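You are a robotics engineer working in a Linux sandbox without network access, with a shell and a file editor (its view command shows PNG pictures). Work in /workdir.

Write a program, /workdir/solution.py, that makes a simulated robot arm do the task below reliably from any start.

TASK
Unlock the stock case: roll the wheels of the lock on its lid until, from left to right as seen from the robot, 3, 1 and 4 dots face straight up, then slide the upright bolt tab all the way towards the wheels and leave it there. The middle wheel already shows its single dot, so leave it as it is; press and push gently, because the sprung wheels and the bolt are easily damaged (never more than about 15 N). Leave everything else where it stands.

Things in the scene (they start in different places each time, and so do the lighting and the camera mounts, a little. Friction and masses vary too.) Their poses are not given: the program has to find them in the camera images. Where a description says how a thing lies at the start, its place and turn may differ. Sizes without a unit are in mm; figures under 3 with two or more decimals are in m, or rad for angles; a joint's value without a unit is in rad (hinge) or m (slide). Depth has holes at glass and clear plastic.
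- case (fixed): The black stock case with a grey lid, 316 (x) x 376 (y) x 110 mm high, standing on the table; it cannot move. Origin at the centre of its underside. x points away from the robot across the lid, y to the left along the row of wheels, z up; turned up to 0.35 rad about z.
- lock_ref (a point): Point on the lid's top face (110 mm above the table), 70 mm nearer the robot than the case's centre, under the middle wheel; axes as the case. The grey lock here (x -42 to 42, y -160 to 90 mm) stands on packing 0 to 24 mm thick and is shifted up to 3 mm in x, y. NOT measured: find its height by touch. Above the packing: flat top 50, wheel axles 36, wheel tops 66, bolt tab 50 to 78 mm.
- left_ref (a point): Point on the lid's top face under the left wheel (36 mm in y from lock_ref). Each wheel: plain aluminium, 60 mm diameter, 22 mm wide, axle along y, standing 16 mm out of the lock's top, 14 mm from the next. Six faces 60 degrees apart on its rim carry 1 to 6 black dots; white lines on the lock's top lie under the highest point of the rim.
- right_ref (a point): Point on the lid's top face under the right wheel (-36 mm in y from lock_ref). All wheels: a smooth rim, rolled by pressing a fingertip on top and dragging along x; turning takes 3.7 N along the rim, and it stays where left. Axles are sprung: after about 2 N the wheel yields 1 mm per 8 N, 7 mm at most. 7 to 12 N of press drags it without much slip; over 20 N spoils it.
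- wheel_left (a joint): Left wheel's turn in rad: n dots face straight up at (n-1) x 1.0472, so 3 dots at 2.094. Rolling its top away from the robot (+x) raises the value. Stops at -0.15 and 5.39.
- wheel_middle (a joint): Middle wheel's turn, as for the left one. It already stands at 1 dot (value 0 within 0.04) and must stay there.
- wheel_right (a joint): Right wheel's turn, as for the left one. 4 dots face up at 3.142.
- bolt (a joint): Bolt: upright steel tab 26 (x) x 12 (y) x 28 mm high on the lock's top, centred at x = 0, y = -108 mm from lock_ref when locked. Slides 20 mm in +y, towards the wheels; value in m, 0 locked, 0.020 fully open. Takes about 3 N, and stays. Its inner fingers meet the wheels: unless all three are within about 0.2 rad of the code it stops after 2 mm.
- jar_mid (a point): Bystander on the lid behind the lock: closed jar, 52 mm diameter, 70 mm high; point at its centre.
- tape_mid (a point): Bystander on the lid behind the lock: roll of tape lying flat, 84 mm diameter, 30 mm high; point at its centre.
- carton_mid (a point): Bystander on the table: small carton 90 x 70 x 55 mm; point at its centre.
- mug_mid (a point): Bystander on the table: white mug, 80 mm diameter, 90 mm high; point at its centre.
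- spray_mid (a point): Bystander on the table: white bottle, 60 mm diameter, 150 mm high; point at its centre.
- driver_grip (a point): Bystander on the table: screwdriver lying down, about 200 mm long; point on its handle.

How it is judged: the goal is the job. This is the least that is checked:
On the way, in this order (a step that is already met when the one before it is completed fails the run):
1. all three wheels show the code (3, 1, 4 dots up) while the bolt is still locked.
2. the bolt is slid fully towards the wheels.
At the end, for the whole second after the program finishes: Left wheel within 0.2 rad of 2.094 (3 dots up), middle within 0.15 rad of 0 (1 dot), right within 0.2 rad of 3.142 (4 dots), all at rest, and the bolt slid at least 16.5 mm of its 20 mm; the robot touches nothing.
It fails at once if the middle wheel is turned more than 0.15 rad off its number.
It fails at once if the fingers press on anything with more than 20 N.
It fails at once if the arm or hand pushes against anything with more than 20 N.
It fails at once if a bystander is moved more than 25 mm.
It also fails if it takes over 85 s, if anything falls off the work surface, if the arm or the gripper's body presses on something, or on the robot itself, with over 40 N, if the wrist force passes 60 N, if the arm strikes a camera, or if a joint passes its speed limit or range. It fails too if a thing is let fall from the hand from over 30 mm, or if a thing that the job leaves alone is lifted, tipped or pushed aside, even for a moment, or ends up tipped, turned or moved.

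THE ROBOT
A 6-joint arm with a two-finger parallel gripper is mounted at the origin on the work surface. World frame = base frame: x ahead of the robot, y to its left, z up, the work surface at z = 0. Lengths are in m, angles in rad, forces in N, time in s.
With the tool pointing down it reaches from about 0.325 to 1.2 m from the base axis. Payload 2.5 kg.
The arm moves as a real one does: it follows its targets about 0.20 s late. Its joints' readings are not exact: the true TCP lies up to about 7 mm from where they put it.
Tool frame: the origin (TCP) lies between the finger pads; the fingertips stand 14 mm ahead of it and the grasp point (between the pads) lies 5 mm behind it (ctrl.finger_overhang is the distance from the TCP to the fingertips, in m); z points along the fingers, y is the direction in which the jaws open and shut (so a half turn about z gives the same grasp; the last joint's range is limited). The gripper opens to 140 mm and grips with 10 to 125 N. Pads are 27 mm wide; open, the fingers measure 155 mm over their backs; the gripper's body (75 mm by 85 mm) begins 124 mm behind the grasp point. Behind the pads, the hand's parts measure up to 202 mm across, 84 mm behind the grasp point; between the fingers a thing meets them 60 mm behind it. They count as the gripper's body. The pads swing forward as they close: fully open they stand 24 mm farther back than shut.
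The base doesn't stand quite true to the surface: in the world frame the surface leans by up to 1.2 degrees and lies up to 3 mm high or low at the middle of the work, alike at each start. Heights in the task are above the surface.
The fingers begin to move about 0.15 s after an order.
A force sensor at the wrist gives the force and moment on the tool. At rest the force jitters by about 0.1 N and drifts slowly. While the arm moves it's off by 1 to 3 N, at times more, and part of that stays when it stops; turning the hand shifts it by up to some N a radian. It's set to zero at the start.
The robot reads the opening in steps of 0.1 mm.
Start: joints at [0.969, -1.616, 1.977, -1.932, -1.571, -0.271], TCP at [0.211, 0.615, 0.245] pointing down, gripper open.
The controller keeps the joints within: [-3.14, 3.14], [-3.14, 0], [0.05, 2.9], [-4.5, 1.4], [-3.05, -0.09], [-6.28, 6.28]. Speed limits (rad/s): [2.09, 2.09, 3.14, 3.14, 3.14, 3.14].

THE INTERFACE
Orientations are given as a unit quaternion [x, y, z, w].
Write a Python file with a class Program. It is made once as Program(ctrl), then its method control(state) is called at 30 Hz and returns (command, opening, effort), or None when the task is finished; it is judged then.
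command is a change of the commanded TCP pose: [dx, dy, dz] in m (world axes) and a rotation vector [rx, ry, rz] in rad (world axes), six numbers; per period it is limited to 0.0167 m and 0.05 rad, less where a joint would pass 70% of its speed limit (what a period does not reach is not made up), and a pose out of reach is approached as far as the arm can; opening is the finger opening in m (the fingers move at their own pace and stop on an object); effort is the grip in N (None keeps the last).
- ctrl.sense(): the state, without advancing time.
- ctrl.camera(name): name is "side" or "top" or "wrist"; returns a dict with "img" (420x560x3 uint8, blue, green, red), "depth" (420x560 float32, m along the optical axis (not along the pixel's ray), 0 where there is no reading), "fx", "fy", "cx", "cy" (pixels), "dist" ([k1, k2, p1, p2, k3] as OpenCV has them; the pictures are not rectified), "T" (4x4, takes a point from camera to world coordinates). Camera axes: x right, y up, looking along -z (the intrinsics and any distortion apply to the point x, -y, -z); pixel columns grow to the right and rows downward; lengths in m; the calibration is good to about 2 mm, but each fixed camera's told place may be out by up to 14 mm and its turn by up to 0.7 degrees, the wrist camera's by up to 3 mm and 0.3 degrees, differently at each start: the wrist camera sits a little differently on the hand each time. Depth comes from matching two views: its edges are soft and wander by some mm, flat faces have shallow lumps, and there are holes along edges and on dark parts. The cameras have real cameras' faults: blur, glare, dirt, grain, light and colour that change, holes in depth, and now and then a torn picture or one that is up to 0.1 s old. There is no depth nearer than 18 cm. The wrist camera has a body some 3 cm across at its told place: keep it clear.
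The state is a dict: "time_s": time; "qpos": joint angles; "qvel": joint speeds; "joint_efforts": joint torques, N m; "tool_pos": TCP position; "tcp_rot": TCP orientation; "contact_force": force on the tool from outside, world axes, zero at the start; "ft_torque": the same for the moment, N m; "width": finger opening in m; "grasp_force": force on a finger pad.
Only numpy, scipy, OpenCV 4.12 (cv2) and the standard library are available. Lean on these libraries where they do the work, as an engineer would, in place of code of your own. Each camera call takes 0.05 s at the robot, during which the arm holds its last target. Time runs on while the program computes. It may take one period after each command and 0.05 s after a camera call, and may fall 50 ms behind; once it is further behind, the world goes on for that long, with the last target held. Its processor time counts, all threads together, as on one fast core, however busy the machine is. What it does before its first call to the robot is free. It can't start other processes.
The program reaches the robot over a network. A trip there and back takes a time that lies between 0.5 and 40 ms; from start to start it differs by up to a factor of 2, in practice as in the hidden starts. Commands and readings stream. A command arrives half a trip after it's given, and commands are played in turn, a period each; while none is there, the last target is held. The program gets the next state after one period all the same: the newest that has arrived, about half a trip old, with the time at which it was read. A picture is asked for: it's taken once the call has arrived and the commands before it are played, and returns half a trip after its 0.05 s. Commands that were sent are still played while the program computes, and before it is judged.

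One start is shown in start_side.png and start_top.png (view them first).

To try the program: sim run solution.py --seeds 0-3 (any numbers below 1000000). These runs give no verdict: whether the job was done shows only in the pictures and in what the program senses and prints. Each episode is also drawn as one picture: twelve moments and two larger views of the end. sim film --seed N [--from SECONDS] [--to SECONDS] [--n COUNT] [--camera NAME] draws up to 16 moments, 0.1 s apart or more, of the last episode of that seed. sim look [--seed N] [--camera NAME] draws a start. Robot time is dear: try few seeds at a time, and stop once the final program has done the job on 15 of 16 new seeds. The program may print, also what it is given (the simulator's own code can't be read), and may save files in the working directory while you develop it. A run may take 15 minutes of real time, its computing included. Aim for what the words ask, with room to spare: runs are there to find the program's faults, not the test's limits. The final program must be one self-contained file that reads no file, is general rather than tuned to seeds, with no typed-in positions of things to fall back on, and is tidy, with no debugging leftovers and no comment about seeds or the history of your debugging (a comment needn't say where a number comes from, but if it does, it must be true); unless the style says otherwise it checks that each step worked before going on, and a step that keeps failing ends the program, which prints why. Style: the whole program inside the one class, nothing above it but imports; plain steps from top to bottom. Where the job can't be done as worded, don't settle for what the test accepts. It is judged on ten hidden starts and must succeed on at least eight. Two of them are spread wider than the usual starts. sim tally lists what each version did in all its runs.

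View /workdir/start_side.png

View /workdir/start_top.png

```bash
cd /workdir; ls -la; sim --help; sim run --help; sim look --help; sim film --help; nproc; python3 -c "import matplotlib; print(matplotlib.__version__)"
```

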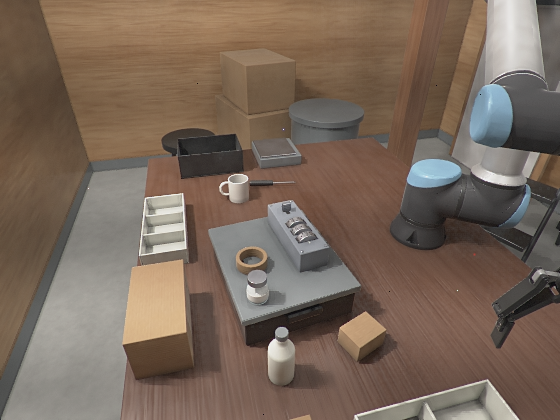

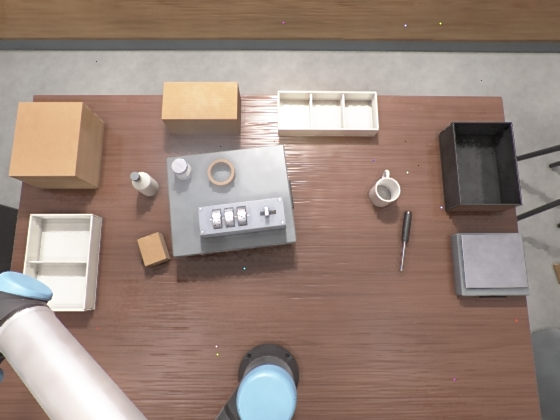

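```text
total 572
drwxr-xr-x  3 agent agent   4096 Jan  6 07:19 .
drwxr-xr-x 23 root  root    4096 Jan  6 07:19 ..
drwxr-xr-x  2 agent agent   4096 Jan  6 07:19 pics
-rw-r--r--  1 agent agent 307348 Jan  1  1970 start_side.png
-rw-r--r--  1 agent agent 262114 Jan  1  1970 start_top.png
usage: sim [-h] {run,look,film,tally} ...

positional arguments:
  {run,look,film,tally}

options:
  -h, --help            show this help message and exit
usage: sim run [-h] [--seeds SEEDS] [--film] program

positional arguments:
  program

options:
  -h, --help     show this help message and exit
  --seeds SEEDS
  --film
usage: sim look [-h] [--seed SEED] [--camera CAMERA]

options:
  -h, --help       show this help message and exit
  --seed SEED
  --camera CAMERA
usage: sim film [-h] [--seed SEED] [--from START] [--to STOP] [--n N]
                [--camera CAMERA]

options:
  -h, --help       show this help message and exit
  --seed SEED
  --from START
  --to STOP
  --n N
  --camera CAMERA
4
Traceback (most recent call last):
  File "<string>", line 1, in <module>
    import matplotlib; print(matplotlib.__version__)
    ^^^^^^^^^^^^^^^^^
ModuleNotFoundError: No module named 'matplotlib'
```

```bash
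cd /workdir; mkdir -p d; cat > cap.py <<'E'
import numpy as np, pickle, time, os
class Program:
    def __init__(s, ctrl):
        s.c=ctrl
        print([a for a in dir(ctrl) if not a.startswith('_')], ctrl.finger_overhang)
    def control(s, st):
        d={n:s.c.camera(n) for n in ('top','side','wrist')}
        d['top2']=s.c.camera('top')
        d['st']=st
        print(st)
        for n in ('top','side','wrist'): print(n,{k:v for k,v in d[n].items() if k not in('img','depth')})
        pickle.dump(d,open('/workdir/d/cap_%d.pk'%int(time.time()*1000),'wb'))
        return None
E
sim run cap.py --seeds 0-5; ls d pics; sim tally
```

```text
seed 0: ran (1.63 s)
  peaks (forces smoothed over 0.04 s; joint_speed as a share of its limit): {'wrist_N': 0.04, 'joint_speed': 0.0}
  printed:
    ['PlanningError', 'camera', 'finger_overhang', 'sense'] 0.014
    {'time_s': 0.0, 'qpos': array([ 0.96897518, -1.61631356,  1.97744711, -1.93189057, -1.57080102,
           -0.27106441]), 'qvel': array([ 0.00138937, -0.00048545, -0.00152715, -0.00090287, -0.00184074,
            0.00019759]), 'joint_efforts': array([ 1.84154164e-02, -4.03428756e+01, -4.44516299e+01, -4.27927468e+00,
           -3.44467301e-02,  1.95740262e-02]), 'tool_pos': array([0.21112734, 0.61474029, 0.24519016]), 'tcp_rot': array([ 8.13866955e-01,  5.81051271e-01, -1.76667304e-05,  8.92695074e-06]), 'contact_force': array([0., 0., 0.]), 'ft_torque': array([-3.50165655e-05, -4.92694264e-04,  2.98035884e-04]), 'grasp_force': 0.0, 'width': 0.139986}
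    top {'fx': 378.23625, 'fy': 377.85125, 'cx': 281.32, 'cy': 210.3925, 'dist': array([-5.334e-02,  6.130e-02,  9.000e-05,  2.300e-04, -2.032e-02]), 'T': array([[ 0.01662227,  0.97841451, -0.2059824 ,  0.27308715],
           [-0.99984568,  0.01509427, -0.00898744, -0.04412253],
           [-0.00568429,  0.20610001,  0.97851442,  1.26101394],
           [ 0.        ,  0.        ,  0.        ,  1.        ]])}
    side {'fx': 361.52083333333337, 'fy': 361.52083333333337, 'cx': 279.5, 'cy': 209.5, 'dist': array([-0.,  0.,  0.,  0.,  0.]), 'T': array([[-0.97113218, -0.13425284,  0.19717624,  0.73895619],
           [ 0.23846185, -0.56780302,  0.78786781,  0.87630437],
           [ 0.00618378,  0.81214279,  0.58342596,  0.79455727],
           [ 0.        ,  0.        ,  0.        ,  1.        ]])}
    wrist {'fx': 425.6933333333333, 'fy': 425.6933333333333, 'cx': 278.8466666666667, 'cy': 205.16, 'dist': array([0., 0., 0., 0., 0.]), 'T': array([[ 9.46053802e-01,  3.17238072e-01,  6.58954445e-02,
             2.35107008e-01],
           [-3.24009294e-01,  9.26548655e-01,  1.91116633e-01,
             6.78103731e-01],
           [-4.25863402e-04, -2.02157354e-01,  9.79352961e-01,
             4.54706568e-01],
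           [ 0.00000000e+00,  0.00000000e+00,  0.00000000e+00,
             1.00000000e+00]])}
seed 1: ran (1.63 s)
  peaks (forces smoothed over 0.04 s; joint_speed as a share of its limit): {'wrist_N': 0.04, 'joint_speed': 0.0}
  printed:
    ['PlanningError', 'camera', 'finger_overhang', 'sense'] 0.014
    {'time_s': 0.0, 'qpos': array([ 0.96900509, -1.61628614,  1.97740539, -1.93192035, -1.57079257,
           -0.27098528]), 'qvel': array([ 0.00014258,  0.00039345, -0.00126123, -0.00022753,  0.00162868,
            0.00177075]), 'joint_efforts': array([ 2.89754942e-02, -4.04067323e+01, -4.44275281e+01, -4.27204283e+00,
            1.93650764e-02,  4.54433288e-02]), 'tool_pos': array([0.21112632, 0.61477707, 0.24520385]), 'tcp_rot': array([ 8.13881253e-01,  5.81031244e-01,  1.60156735e-06, -2.58044522e-06]), 'contact_force': array([0., 0., 0.]), 'ft_torque': array([0.00571061, 0.00380685, 0.00215182]), 'grasp_force': 0.0, 'width': 0.139986}
    top {'fx': 378.23625, 'fy': 377.85125, 'cx': 281.32, 'cy': 210.3925, 'dist': array([-5.334e-02,  6.130e-02,  9.000e-05,  2.300e-04, -2.032e-02]), 'T': array([[-0.11600685,  0.97017406, -0.212849  ,  0.26252125],
           [-0.99313805, -0.1164938 ,  0.01029629, -0.02021838],
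           [-0.01480639,  0.21258288,  0.97703085,  1.23676678],
           [ 0.        ,  0.        ,  0.        ,  1.        ]])}
    side {'fx': 361.52083333333337, 'fy': 361.52083333333337, 'cx': 279.5, 'cy': 209.5, 'dist': array([-0.,  0.,  0.,  0.,  0.]), 'T': array([[-0.96114252, -0.15419009,  0.228977  ,  0.75565341],
           [ 0.27602605, -0.54830826,  0.7894097 ,  0.87293531],
           [ 0.00383083,  0.82193885,  0.56956286,  0.79129083],
           [ 0.        ,  0.        ,  0.        ,  1.        ]])}
    wrist {'fx': 425.6933333333333, 'fy': 425.6933333333333, 'cx': 278.8466666666667, 'cy': 205.16, 'dist': array([0., 0., 0., 0., 0.]), 'T': array([[ 9.46053802e-01,  3.17238072e-01,  6.58954445e-02,
             2.35105943e-01],
           [-3.24009294e-01,  9.26548655e-01,  1.91116633e-01,
             6.78104112e-01],
           [-4.25863402e-04, -2.02157354e-01,  9.79352961e-01,
             4.54708810e-01],
           [ 0.00000000e+00,  0.00000000e+00,  0.00000000e+00,
             1.00000000e+00]])}
seed 2: ran (1.66 s)
  peaks (forces smoothed over 0.04 s; joint_speed as a share of its limit): {'wrist_N': 0.04, 'joint_speed': 0.0}
  printed:
    ['PlanningError', 'camera', 'finger_overhang', 'sense'] 0.014
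    {'time_s': 0.0, 'qpos': array([ 0.96904536, -1.61628512,  1.97742463, -1.93189336, -1.57082512,
           -0.27096128]), 'qvel': array([-8.22532275e-05, -7.32226977e-04,  1.42490328e-03,  4.98017002e-04,
            7.55067500e-04, -1.12812972e-03]), 'joint_efforts': array([ 1.85903551e-02, -4.04496575e+01, -4.44535330e+01, -4.28024547e+00,
           -3.00280589e-02, -3.49826877e-02]), 'tool_pos': array([0.21109963, 0.61476284, 0.24518739]), 'tcp_rot': array([ 8.13876526e-01,  5.81037864e-01, -1.50352354e-05,  2.07930491e-05]), 'contact_force': array([0., 0., 0.]), 'ft_torque': array([-8.76642916e-05,  8.29626388e-04,  6.25615826e-04]), 'grasp_force': 0.0, 'width': 0.139986}
    top {'fx': 378.23625, 'fy': 377.85125, 'cx': 281.32, 'cy': 210.3925, 'dist': array([-5.334e-02,  6.130e-02,  9.000e-05,  2.300e-04, -2.032e-02]), 'T': array([[ 0.14071532,  0.96729939, -0.21102389,  0.26736621],
           [-0.9899901 ,  0.13512691, -0.04074701, -0.05278878],
           [-0.01089955,  0.21464529,  0.97663125,  1.24666649],
           [ 0.        ,  0.        ,  0.        ,  1.        ]])}
    side {'fx': 361.52083333333337, 'fy': 361.52083333333337, 'cx': 279.5, 'cy': 209.5, 'dist': array([-0.,  0.,  0.,  0.,  0.]), 'T': array([[-0.97191461, -0.12483299,  0.19949618,  0.74287811],
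           [ 0.23489557, -0.56630274,  0.790016  ,  0.88869154],
           [ 0.01435517,  0.81468886,  0.57972062,  0.80097966],
           [ 0.        ,  0.        ,  0.        ,  1.        ]])}
    wrist {'fx': 425.6933333333333, 'fy': 425.6933333333333, 'cx': 278.8466666666667, 'cy': 205.16, 'dist': array([0., 0., 0., 0., 0.]), 'T': array([[ 9.46053695e-01,  3.17238690e-01,  6.58940021e-02,
             2.35103704e-01],
           [-3.24009609e-01,  9.26548253e-01,  1.91118047e-01,
             6.78101179e-01],
           [-4.23933690e-04, -2.02158224e-01,  9.79352783e-01,
             4.54710917e-01],
           [ 0.00000000e+00,  0.00000000e+00,  0.00000000e+00,
             1.00000000e+00]])}
seed 3: ran (1.63 s)
  peaks (forces smoothed over 0.04 s; joint_speed as a share of its limit): {'wrist_N': 0.04, 'joint_speed': 0.0}
  printed:
    ['PlanningError', 'camera', 'finger_overhang', 'sense'] 0.014
    {'time_s': 0.0, 'qpos': array([ 0.96901635, -1.6162905 ,  1.97739475, -1.93189676, -1.57075231,
           -0.27100105]), 'qvel': array([-0.00037917,  0.00097645,  0.00047569,  0.00085691, -0.00069357,
           -0.00070473]), 'joint_efforts': array([-2.21672481e-02, -4.05217761e+01, -4.44645037e+01, -4.22561245e+00,
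           -7.04855948e-03, -6.88813058e-03]), 'tool_pos': array([0.21110642, 0.61478519, 0.24521071]), 'tcp_rot': array([ 8.13873404e-01,  5.81042238e-01, -9.31950339e-06, -2.00302833e-05]), 'contact_force': array([0., 0., 0.]), 'ft_torque': array([-0.00449564,  0.00070414,  0.00342714]), 'grasp_force': 0.0, 'width': 0.139986}
    top {'fx': 378.23625, 'fy': 377.85125, 'cx': 281.32, 'cy': 210.3925, 'dist': array([-5.334e-02,  6.130e-02,  9.000e-05,  2.300e-04, -2.032e-02]), 'T': array([[ 0.01504638,  0.98600105, -0.16605885,  0.2953805 ],
           [-0.99985559,  0.01352479, -0.01028997, -0.05607268],
           [-0.00790001,  0.16618969,  0.98606216,  1.27782592],
           [ 0.        ,  0.        ,  0.        ,  1.        ]])}
    side {'fx': 361.52083333333337, 'fy': 361.52083333333337, 'cx': 279.5, 'cy': 209.5, 'dist': array([-0.,  0.,  0.,  0.,  0.]), 'T': array([[-0.96346039, -0.14886372,  0.22267392,  0.75619035],
           [ 0.26771529, -0.56163888,  0.7828731 ,  0.89450962],
           [ 0.00852092,  0.81388044,  0.5809699 ,  0.79126037],
           [ 0.        ,  0.        ,  0.        ,  1.        ]])}
    wrist {'fx': 425.6933333333333, 'fy': 425.6933333333333, 'cx': 278.8466666666667, 'cy': 205.16, 'dist': array([0., 0., 0., 0., 0.]), 'T': array([[ 9.46053697e-01,  3.17238532e-01,  6.58947361e-02,
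             2.35106246e-01],
           [-3.24009602e-01,  9.26548405e-01,  1.91117322e-01,
             6.78103071e-01],
           [-4.24883832e-04, -2.02157776e-01,  9.79352875e-01,
             4.54707883e-01],
           [ 0.00000000e+00,  0.00000000e+00,  0.00000000e+00,
             1.00000000e+00]])}
seed 4: ran (1.62 s)
  peaks (forces smoothed over 0.04 s; joint_speed as a share of its limit): {'wrist_N': 0.04, 'joint_speed': 0.0}
  printed:
    ['PlanningError', 'camera', 'finger_overhang', 'sense'] 0.014
    {'time_s': 0.0, 'qpos': array([ 0.96901214, -1.61628489,  1.97741618, -1.93187277, -1.57078633,
           -0.27100309]), 'qvel': array([ 0.00029073,  0.00050256, -0.00023445, -0.00095728, -0.00116955,
            0.00062647]), 'joint_efforts': array([ 1.00978100e-02, -4.04874410e+01, -4.44647218e+01, -4.26093416e+00,
           -7.35782210e-02, -2.65527150e-02]), 'tool_pos': array([0.21110757, 0.61476139, 0.24519029]), 'tcp_rot': array([ 8.13874032e-01,  5.81041358e-01, -2.74832979e-05,  4.68306978e-06]), 'contact_force': array([0., 0., 0.]), 'ft_torque': array([ 0.00079749, -0.00149158,  0.00697984]), 'grasp_force': 0.0, 'width': 0.139986}
    top {'fx': 378.23625, 'fy': 377.85125, 'cx': 281.32, 'cy': 210.3925, 'dist': array([-5.334e-02,  6.130e-02,  9.000e-05,  2.300e-04, -2.032e-02]), 'T': array([[-0.03517396,  0.9778029 , -0.20655334,  0.28087727],
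           [-0.99925385, -0.03770952, -0.00835022, -0.05072767],
           [-0.01595389,  0.20610551,  0.97839971,  1.25677171],
           [ 0.        ,  0.        ,  0.        ,  1.        ]])}
    side {'fx': 361.52083333333337, 'fy': 361.52083333333337, 'cx': 279.5, 'cy': 209.5, 'dist': array([-0.,  0.,  0.,  0.,  0.]), 'T': array([[-0.97509413, -0.13304502,  0.17745549,  0.73181886],
           [ 0.22176188, -0.57179201,  0.78985794,  0.88167679],
           [-0.00361903,  0.80953871,  0.58705535,  0.78972429],
           [ 0.        ,  0.        ,  0.        ,  1.        ]])}
    wrist {'fx': 425.6933333333333, 'fy': 425.6933333333333, 'cx': 278.8466666666667, 'cy': 205.16, 'dist': array([0., 0., 0., 0., 0.]), 'T': array([[ 9.46053804e-01,  3.17237996e-01,  6.58957842e-02,
             2.35106315e-01],
           [-3.24009288e-01,  9.26548616e-01,  1.91116834e-01,
             6.78105093e-01],
           [-4.26126097e-04, -2.02157654e-01,  9.79352899e-01,
             4.54708719e-01],
           [ 0.00000000e+00,  0.00000000e+00,  0.00000000e+00,
             1.00000000e+00]])}
seed 5: ran (1.66 s)
  peaks (forces smoothed over 0.04 s; joint_speed as a share of its limit): {'wrist_N': 0.04, 'joint_speed': 0.0}
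  printed:
    ['PlanningError', 'camera', 'finger_overhang', 'sense'] 0.014
    {'time_s': 0.0, 'qpos': array([ 0.9690186 , -1.61631661,  1.9774084 , -1.93194238, -1.57078065,
           -0.27104068]), 'qvel': array([ 0.0009777 ,  0.00197842, -0.00060061, -0.00176169,  0.00021827,
            0.00016925]), 'joint_efforts': array([ 1.49146256e-02, -4.05766920e+01, -4.45134972e+01, -4.23848939e+00,
           -8.66481930e-02,  2.27666682e-02]), 'tool_pos': array([0.21111689, 0.61478558, 0.2452236 ]), 'tcp_rot': array([ 8.13861235e-01,  5.81059282e-01,  2.28124241e-05, -1.66430261e-05]), 'contact_force': array([0., 0., 0.]), 'ft_torque': array([-0.00671734, -0.00236256, -0.00057308]), 'grasp_force': 0.0, 'width': 0.139986}
    top {'fx': 378.23625, 'fy': 377.85125, 'cx': 281.32, 'cy': 210.3925, 'dist': array([-5.334e-02,  6.130e-02,  9.000e-05,  2.300e-04, -2.032e-02]), 'T': array([[-4.22145128e-02,  9.79107714e-01, -1.98912088e-01,
             2.70553296e-01],
           [-9.99068264e-01, -4.31560488e-02, -3.98368253e-04,
            -4.40351413e-02],
           [-8.97430518e-03,  1.98709937e-01,  9.80017256e-01,
             1.26687757e+00],
           [ 0.00000000e+00,  0.00000000e+00,  0.00000000e+00,
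             1.00000000e+00]])}
    side {'fx': 361.52083333333337, 'fy': 361.52083333333337, 'cx': 279.5, 'cy': 209.5, 'dist': array([-0.,  0.,  0.,  0.,  0.]), 'T': array([[-0.9614556 , -0.17069448,  0.21556094,  0.7412274 ],
           [ 0.27472998, -0.56429303,  0.7785222 ,  0.87151154],
           [-0.0112499 ,  0.80773558,  0.58943759,  0.81402408],
           [ 0.        ,  0.        ,  0.        ,  1.        ]])}
    wrist {'fx': 425.6933333333333, 'fy': 425.6933333333333, 'cx': 278.8466666666667, 'cy': 205.16, 'dist': array([0., 0., 0., 0., 0.]), 'T': array([[ 9.46053812e-01,  3.17237960e-01,  6.58958339e-02,
             2.35103997e-01],
           [-3.24009263e-01,  9.26548606e-01,  1.91116921e-01,
             6.78101139e-01],
           [-4.26150934e-04, -2.02157752e-01,  9.79352879e-01,
             4.54709416e-01],
           [ 0.00000000e+00,  0.00000000e+00,  0.00000000e+00,
             1.00000000e+00]])}
6 run
d:
cap_1799220008982.pk
cap_1799220009020.pk
cap_1799220009117.pk
cap_1799220009714.pk
cap_1799220013976.pk
cap_1799220014249.pk

pics:
version 1, cap.py: 6 runs, on seeds 0-5; peak wrist force 0 N, highest fall 0 mm, largest shift of a thing to be left alone 0 mm
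The program as it stands hasn't run.
```

```bash
cd /workdir; cat > v.py <<'E'
import pickle,glob,cv2,numpy as np
def cloud(c):
    h,w=c['depth'].shape
    u,v=np.meshgrid(np.arange(w),np.arange(h))
    K=np.array([[c['fx'],0,c['cx']],[0,c['fy'],c['cy']],[0,0,1]])
    n=cv2.undistortPoints(np.stack([u,v],-1).reshape(-1,1,2).astype(np.float32),K,c['dist']).reshape(h,w,2)
    d=c['depth']
    p=np.stack([n[...,0]*d,-n[...,1]*d,-d],-1)
    return p@c['T'][:3,:3].T+c['T'][:3,3]
if __name__=='__main__':
  rows=[]
  for f in sorted(glob.glob('d/cap_*')):
    d=pickle.load(open(f,'rb'))
    c=d['top'];P=cloud(c)
    z=cv2.applyColorMap(np.clip(P[...,2]/0.22*255,0,255).astype(np.uint8),cv2.COLORMAP_TURBO); z[c['depth']==0]=0
    rows.append(np.hstack([c['img'],z,d['wrist']['img']]))
  cv2.imwrite('a.png',np.vstack(rows[:3]));cv2.imwrite('b.png',np.vstack(rows[3:]))
E
python3 v.py
```

View /workdir/a.png

View /workdir/b.png

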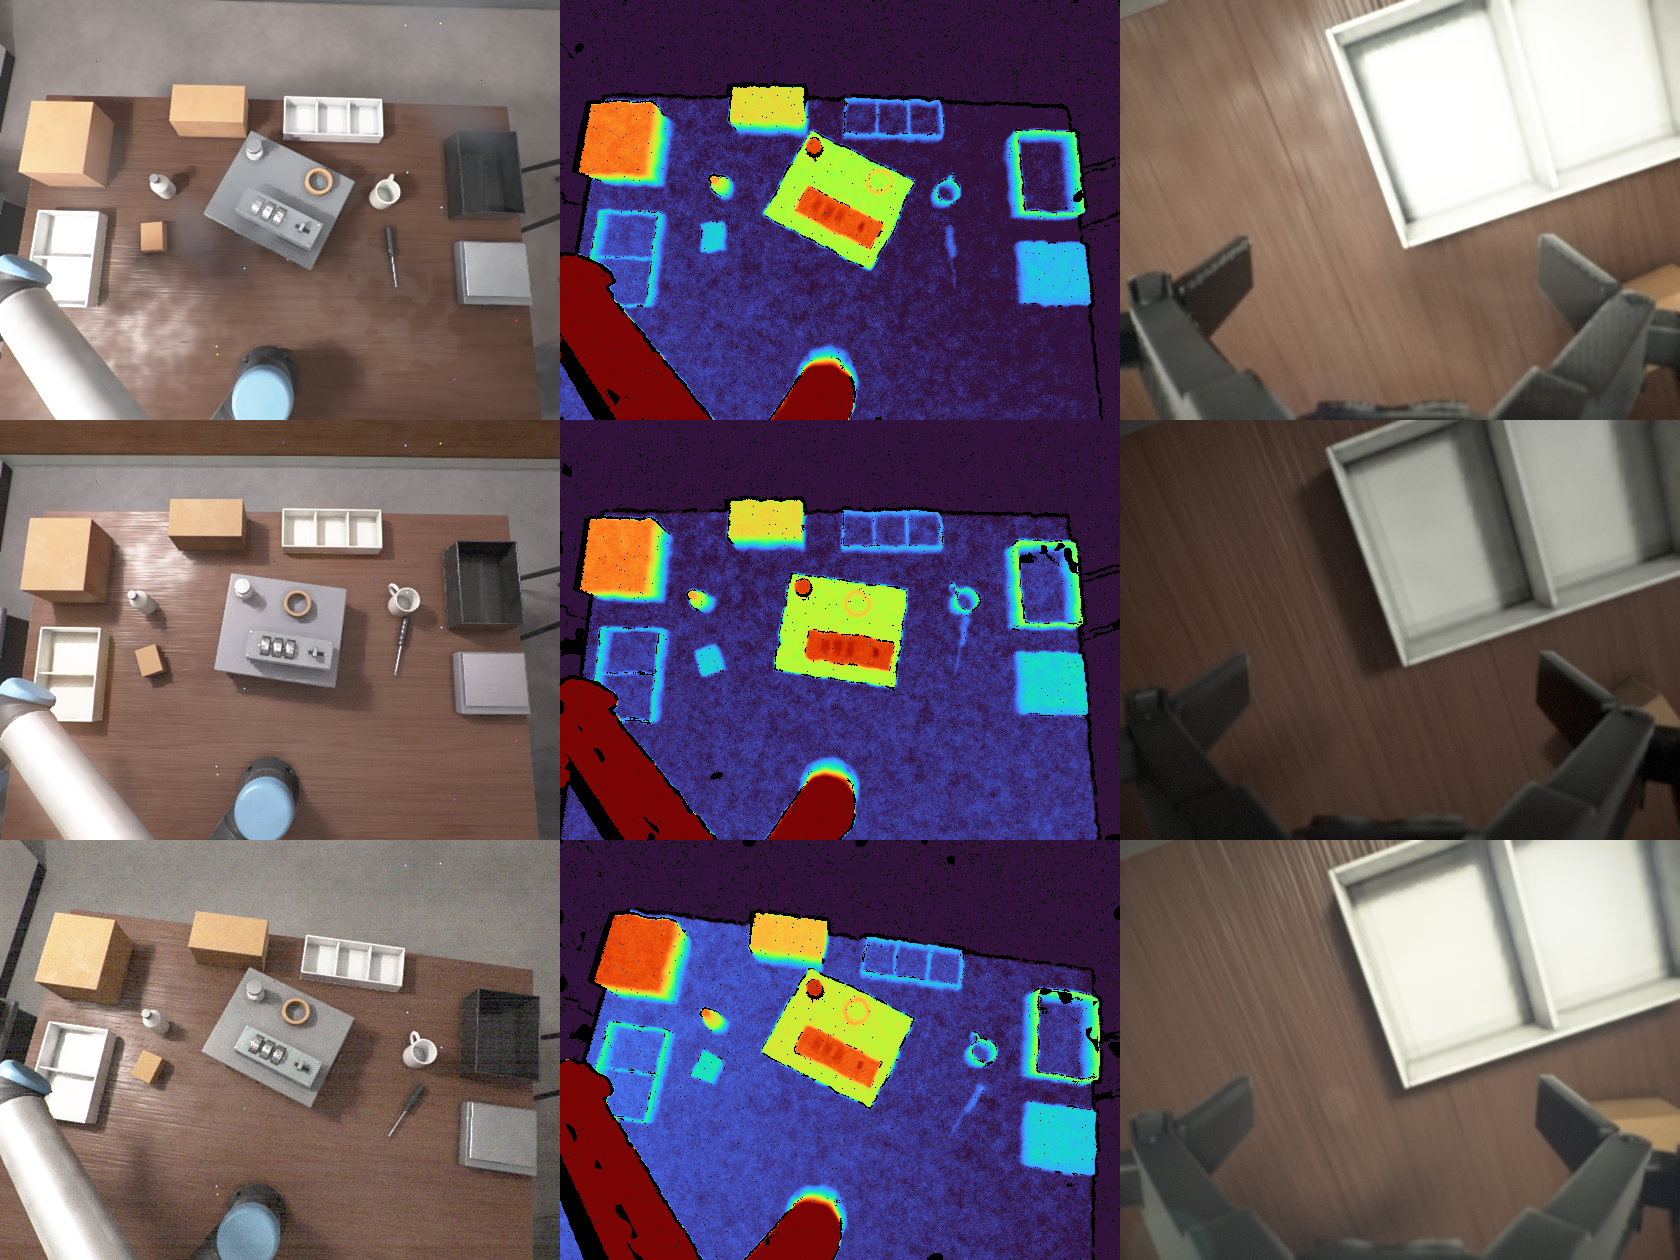

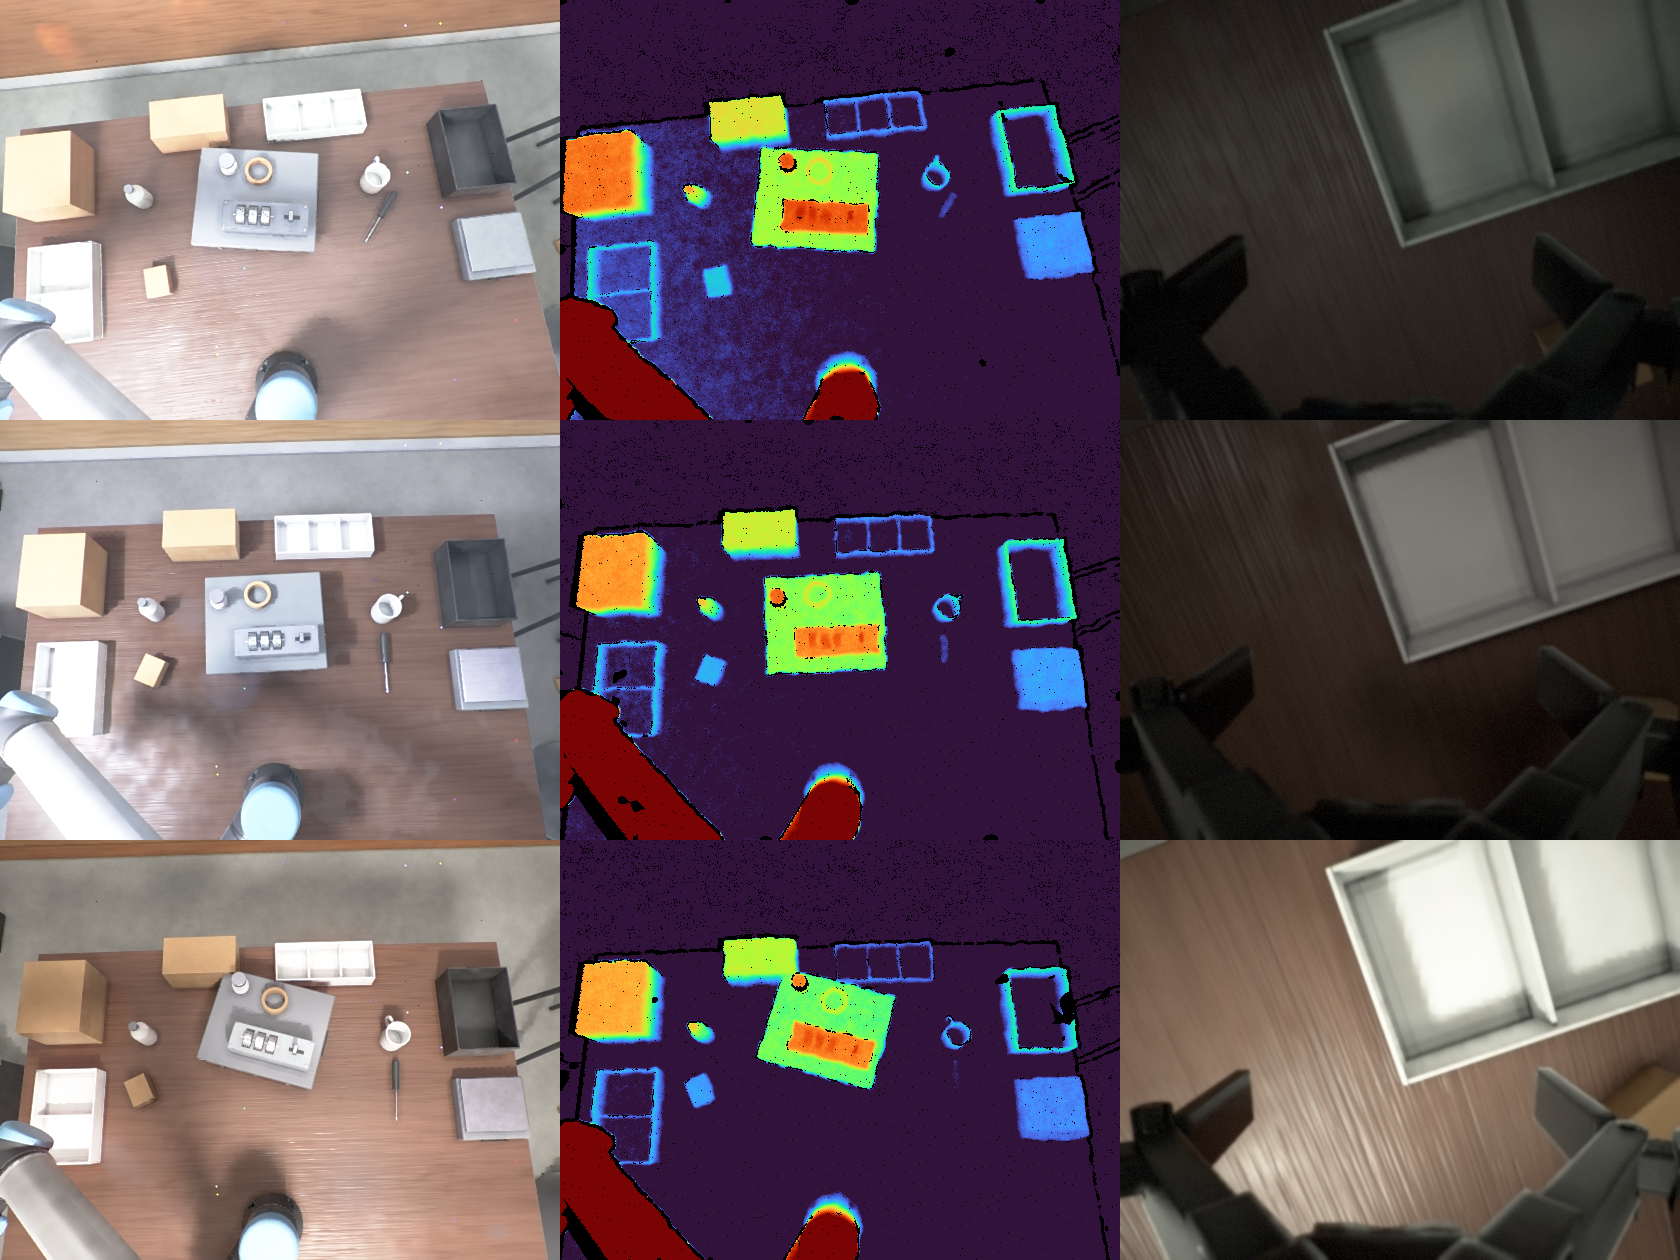

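```bash
cd /workdir; cat > exp1.py <<'E'
import numpy as np, pickle, time, cv2
from scipy.spatial.transform import Rotation as Rot
class Program:
    def __init__(s, ctrl):
        s.c=ctrl; s.g=s.run(); s.opening=0.14; s.log=[]; s.pics=[]; s.tag=''
    def control(s, st):
        s.st=st
        try: cmd=next(s.g)
        except StopIteration:
            pickle.dump(dict(log=s.log,pics=s.pics,o=s.o,A=s.A),open('/workdir/d/e1_%d.pk'%int(time.time()*1000),'wb')); return None
        s.log.append((s.tag,st,s.p.copy()))
        return cmd,s.opening,20
    def cloud(s,c):
        h,w=c['depth'].shape
        u,v=np.meshgrid(np.arange(w),np.arange(h))
        K=np.array([[c['fx'],0,c['cx']],[0,c['fy'],c['cy']],[0,0,1]])
        n=cv2.undistortPoints(np.stack([u,v],-1).reshape(-1,1,2).astype(np.float32),K,c['dist']).reshape(h,w,2)
        d=c['depth']
        return np.stack([n[...,0]*d,-n[...,1]*d,-d],-1)@c['T'][:3,:3].T+c['T'][:3,3]
    def step(s,p,R=None):
        R=s.R if R is None else R
        cmd=np.r_[p-s.p,(R*s.R.inv()).as_rotvec()]; s.p=np.array(p); s.R=R
        return cmd
    def move(s,p,T,R=None):
        p0,R0=s.p.copy(),s.R; R=R0 if R is None else R
        rv=(R*R0.inv()).as_rotvec(); n=int(T*30)
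        for i in range(1,n+1):
            a=0.5-0.5*np.cos(np.pi*i/n)
            yield s.step(p0+a*(p-p0),Rot.from_rotvec(a*rv)*R0)
    def wait(s,T):
        for i in range(int(T*30)): yield np.zeros(6)
    def pic(s,tag):
        c=s.c.camera('wrist'); s.pics.append((tag,c,s.st)); return c
    def run(s):
        s.p=s.st['tool_pos'].copy(); s.R=Rot.from_quat(s.st['tcp_rot'])
        c=s.c.camera('top'); P=s.cloud(c); z=P[...,2]
        m=((z>0.14)&(z<0.23)&(c['depth']>0)).astype(np.uint8)
        m=cv2.morphologyEx(m,cv2.MORPH_CLOSE,np.ones((3,3),np.uint8))
        m=cv2.morphologyEx(m,cv2.MORPH_OPEN,np.ones((5,5),np.uint8))
        n,lab=cv2.connectedComponents(m); best=None
        for i in range(1,n):
            q=P[(lab==i)&(z>0.14)&(z<0.23)]
            if len(q)<500: continue
            (cx,cy),(a,b),ang=cv2.minAreaRect(q[:,:2].astype(np.float32))
            e=abs(min(a,b)-0.084)+abs(max(a,b)-0.25)
            yaw=(np.radians(ang)+(0 if a<b else np.pi/2)+np.pi/2)%np.pi-np.pi/2
            print(cx,cy,a,b,yaw,np.median(q[:,2]))
            if best is None or e<best[0]: best=(e,cx,cy,yaw,np.median(q[:,2]))
        _,cx,cy,yaw,zt=best
        A=Rot.from_euler('z',yaw).as_matrix(); o=np.array([cx,cy,zt])+A@[0,0.035,0]; s.o=o; s.A=A
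        R=Rot.from_euler('z',yaw)*Rot.from_quat([1,0,0,0])
        W=lambda x,y,z:o+A@[x,y,z]
        s.opening=0
        yield from s.move(s.p+[0,0,0.06],0.6)
        yield from s.move(W(-0.06,-0.035,0.13),2.6,R)
        yield from s.wait(0.5); s.pic('high')
        yield from s.move(W(-0.06,-0.035,0.07),0.8)
        yield from s.wait(0.5); s.pic('mid')
        yield from s.move(W(-0.06,0,0.05),0.8)
        yield from s.wait(0.5); s.pic('low');s.pic('low');s.pic('low')
        yield from s.move(W(-0.035,0.036,0.05),0.6)
        yield from s.wait(0.5); s.pic('left')
        yield from s.move(W(-0.035,-0.036,0.05),0.8)
        yield from s.wait(0.5); s.pic('right')
E
sim run exp1.py --seeds 0-3; cat > v1.py <<'E'
import pickle,glob,cv2,numpy as np
from v import cloud
for k,f in enumerate(sorted(glob.glob('d/e1_*'))):
    d=pickle.load(open(f,'rb'))
    ims=[];zs=[]
    for t,c,st in [d['pics'][i] for i in (1,2,5)]:
        P=cloud(c)
        z=cv2.applyColorMap(np.clip((P[...,2]-d['o'][2]+0.02)/0.06*255,0,255).astype(np.uint8),cv2.COLORMAP_TURBO); z[c['depth']==0]=0
        ims.append(c['img']);zs.append(z)
    cv2.imwrite('w%d.png'%k,np.vstack([np.hstack(ims),np.hstack(zs)]))
cv2.imwrite('a.png',np.vstack([cv2.imread('w0.png'),cv2.imread('w1.png')]))
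cv2.imwrite('b.png',np.vstack([cv2.imread('w2.png'),cv2.imread('w3.png')]))
E
python3 v1.py
```

View /workdir/a.png

View /workdir/b.png

```text
seed 0: ran (10.67 s)
  peaks (forces smoothed over 0.04 s; joint_speed as a share of its limit): {'wrist_N': 1.12, 'joint_speed': 0.46}
  printed:
    0.733556866645813 0.6790544986724854 0.21555164456367493 0.2506205439567566 1.563004183761434 0.16770504284375287
    0.4877893924713135 -0.023579850792884827 0.26553255319595337 0.09680500626564026 -0.4661676401117125 0.17861189914365705
seed 1: ran (10.67 s)
  peaks (forces smoothed over 0.04 s; joint_speed as a share of its limit): {'wrist_N': 1.12, 'joint_speed': 0.43}
  printed:
    0.7132217884063721 0.6942533254623413 0.21295256912708282 0.2553657293319702 1.5635766302377463 0.16832763138335516
    0.4882241487503052 0.02070552110671997 0.25854945182800293 0.09589031338691711 -0.15462805973801697 0.17719274435525012
seed 2: ran (10.75 s)
  peaks (forces smoothed over 0.04 s; joint_speed as a share of its limit): {'wrist_N': 1.12, 'joint_speed': 0.44}
  printed:
    0.735079824924469 0.6757941842079163 0.261657178401947 0.21272870898246765 -1.53625405178916 0.180282570523713
    0.8628023862838745 0.21906480193138123 0.2405174970626831 0.12719959020614624 -0.002594052059791352 0.1454397332338795
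    0.49057990312576294 0.004663258790969849 0.260949045419693 0.09867444634437561 -0.32139960141457813 0.17765915990376413
seed 3: ran (10.67 s)
  peaks (forces smoothed over 0.04 s; joint_speed as a share of its limit): {'wrist_N': 1.12, 'joint_speed': 0.58}
  printed:
    0.7215648293495178 0.6697939038276672 0.24934571981430054 0.2137668877840042 -1.5703861694608001 0.1654089548172033
    0.42851313948631287 -0.06924282014369965 0.26429271697998047 0.09993986040353775 -0.10664468795556914 0.1873269095532053
seed 0 drawn, picture: /workdir/pics/film_10_0.png
seed 1 drawn, picture: /workdir/pics/film_10_1.png
seed 2 drawn, picture: /workdir/pics/film_10_2.png
seed 3 drawn, picture: /workdir/pics/film_10_3.png
4 run
```

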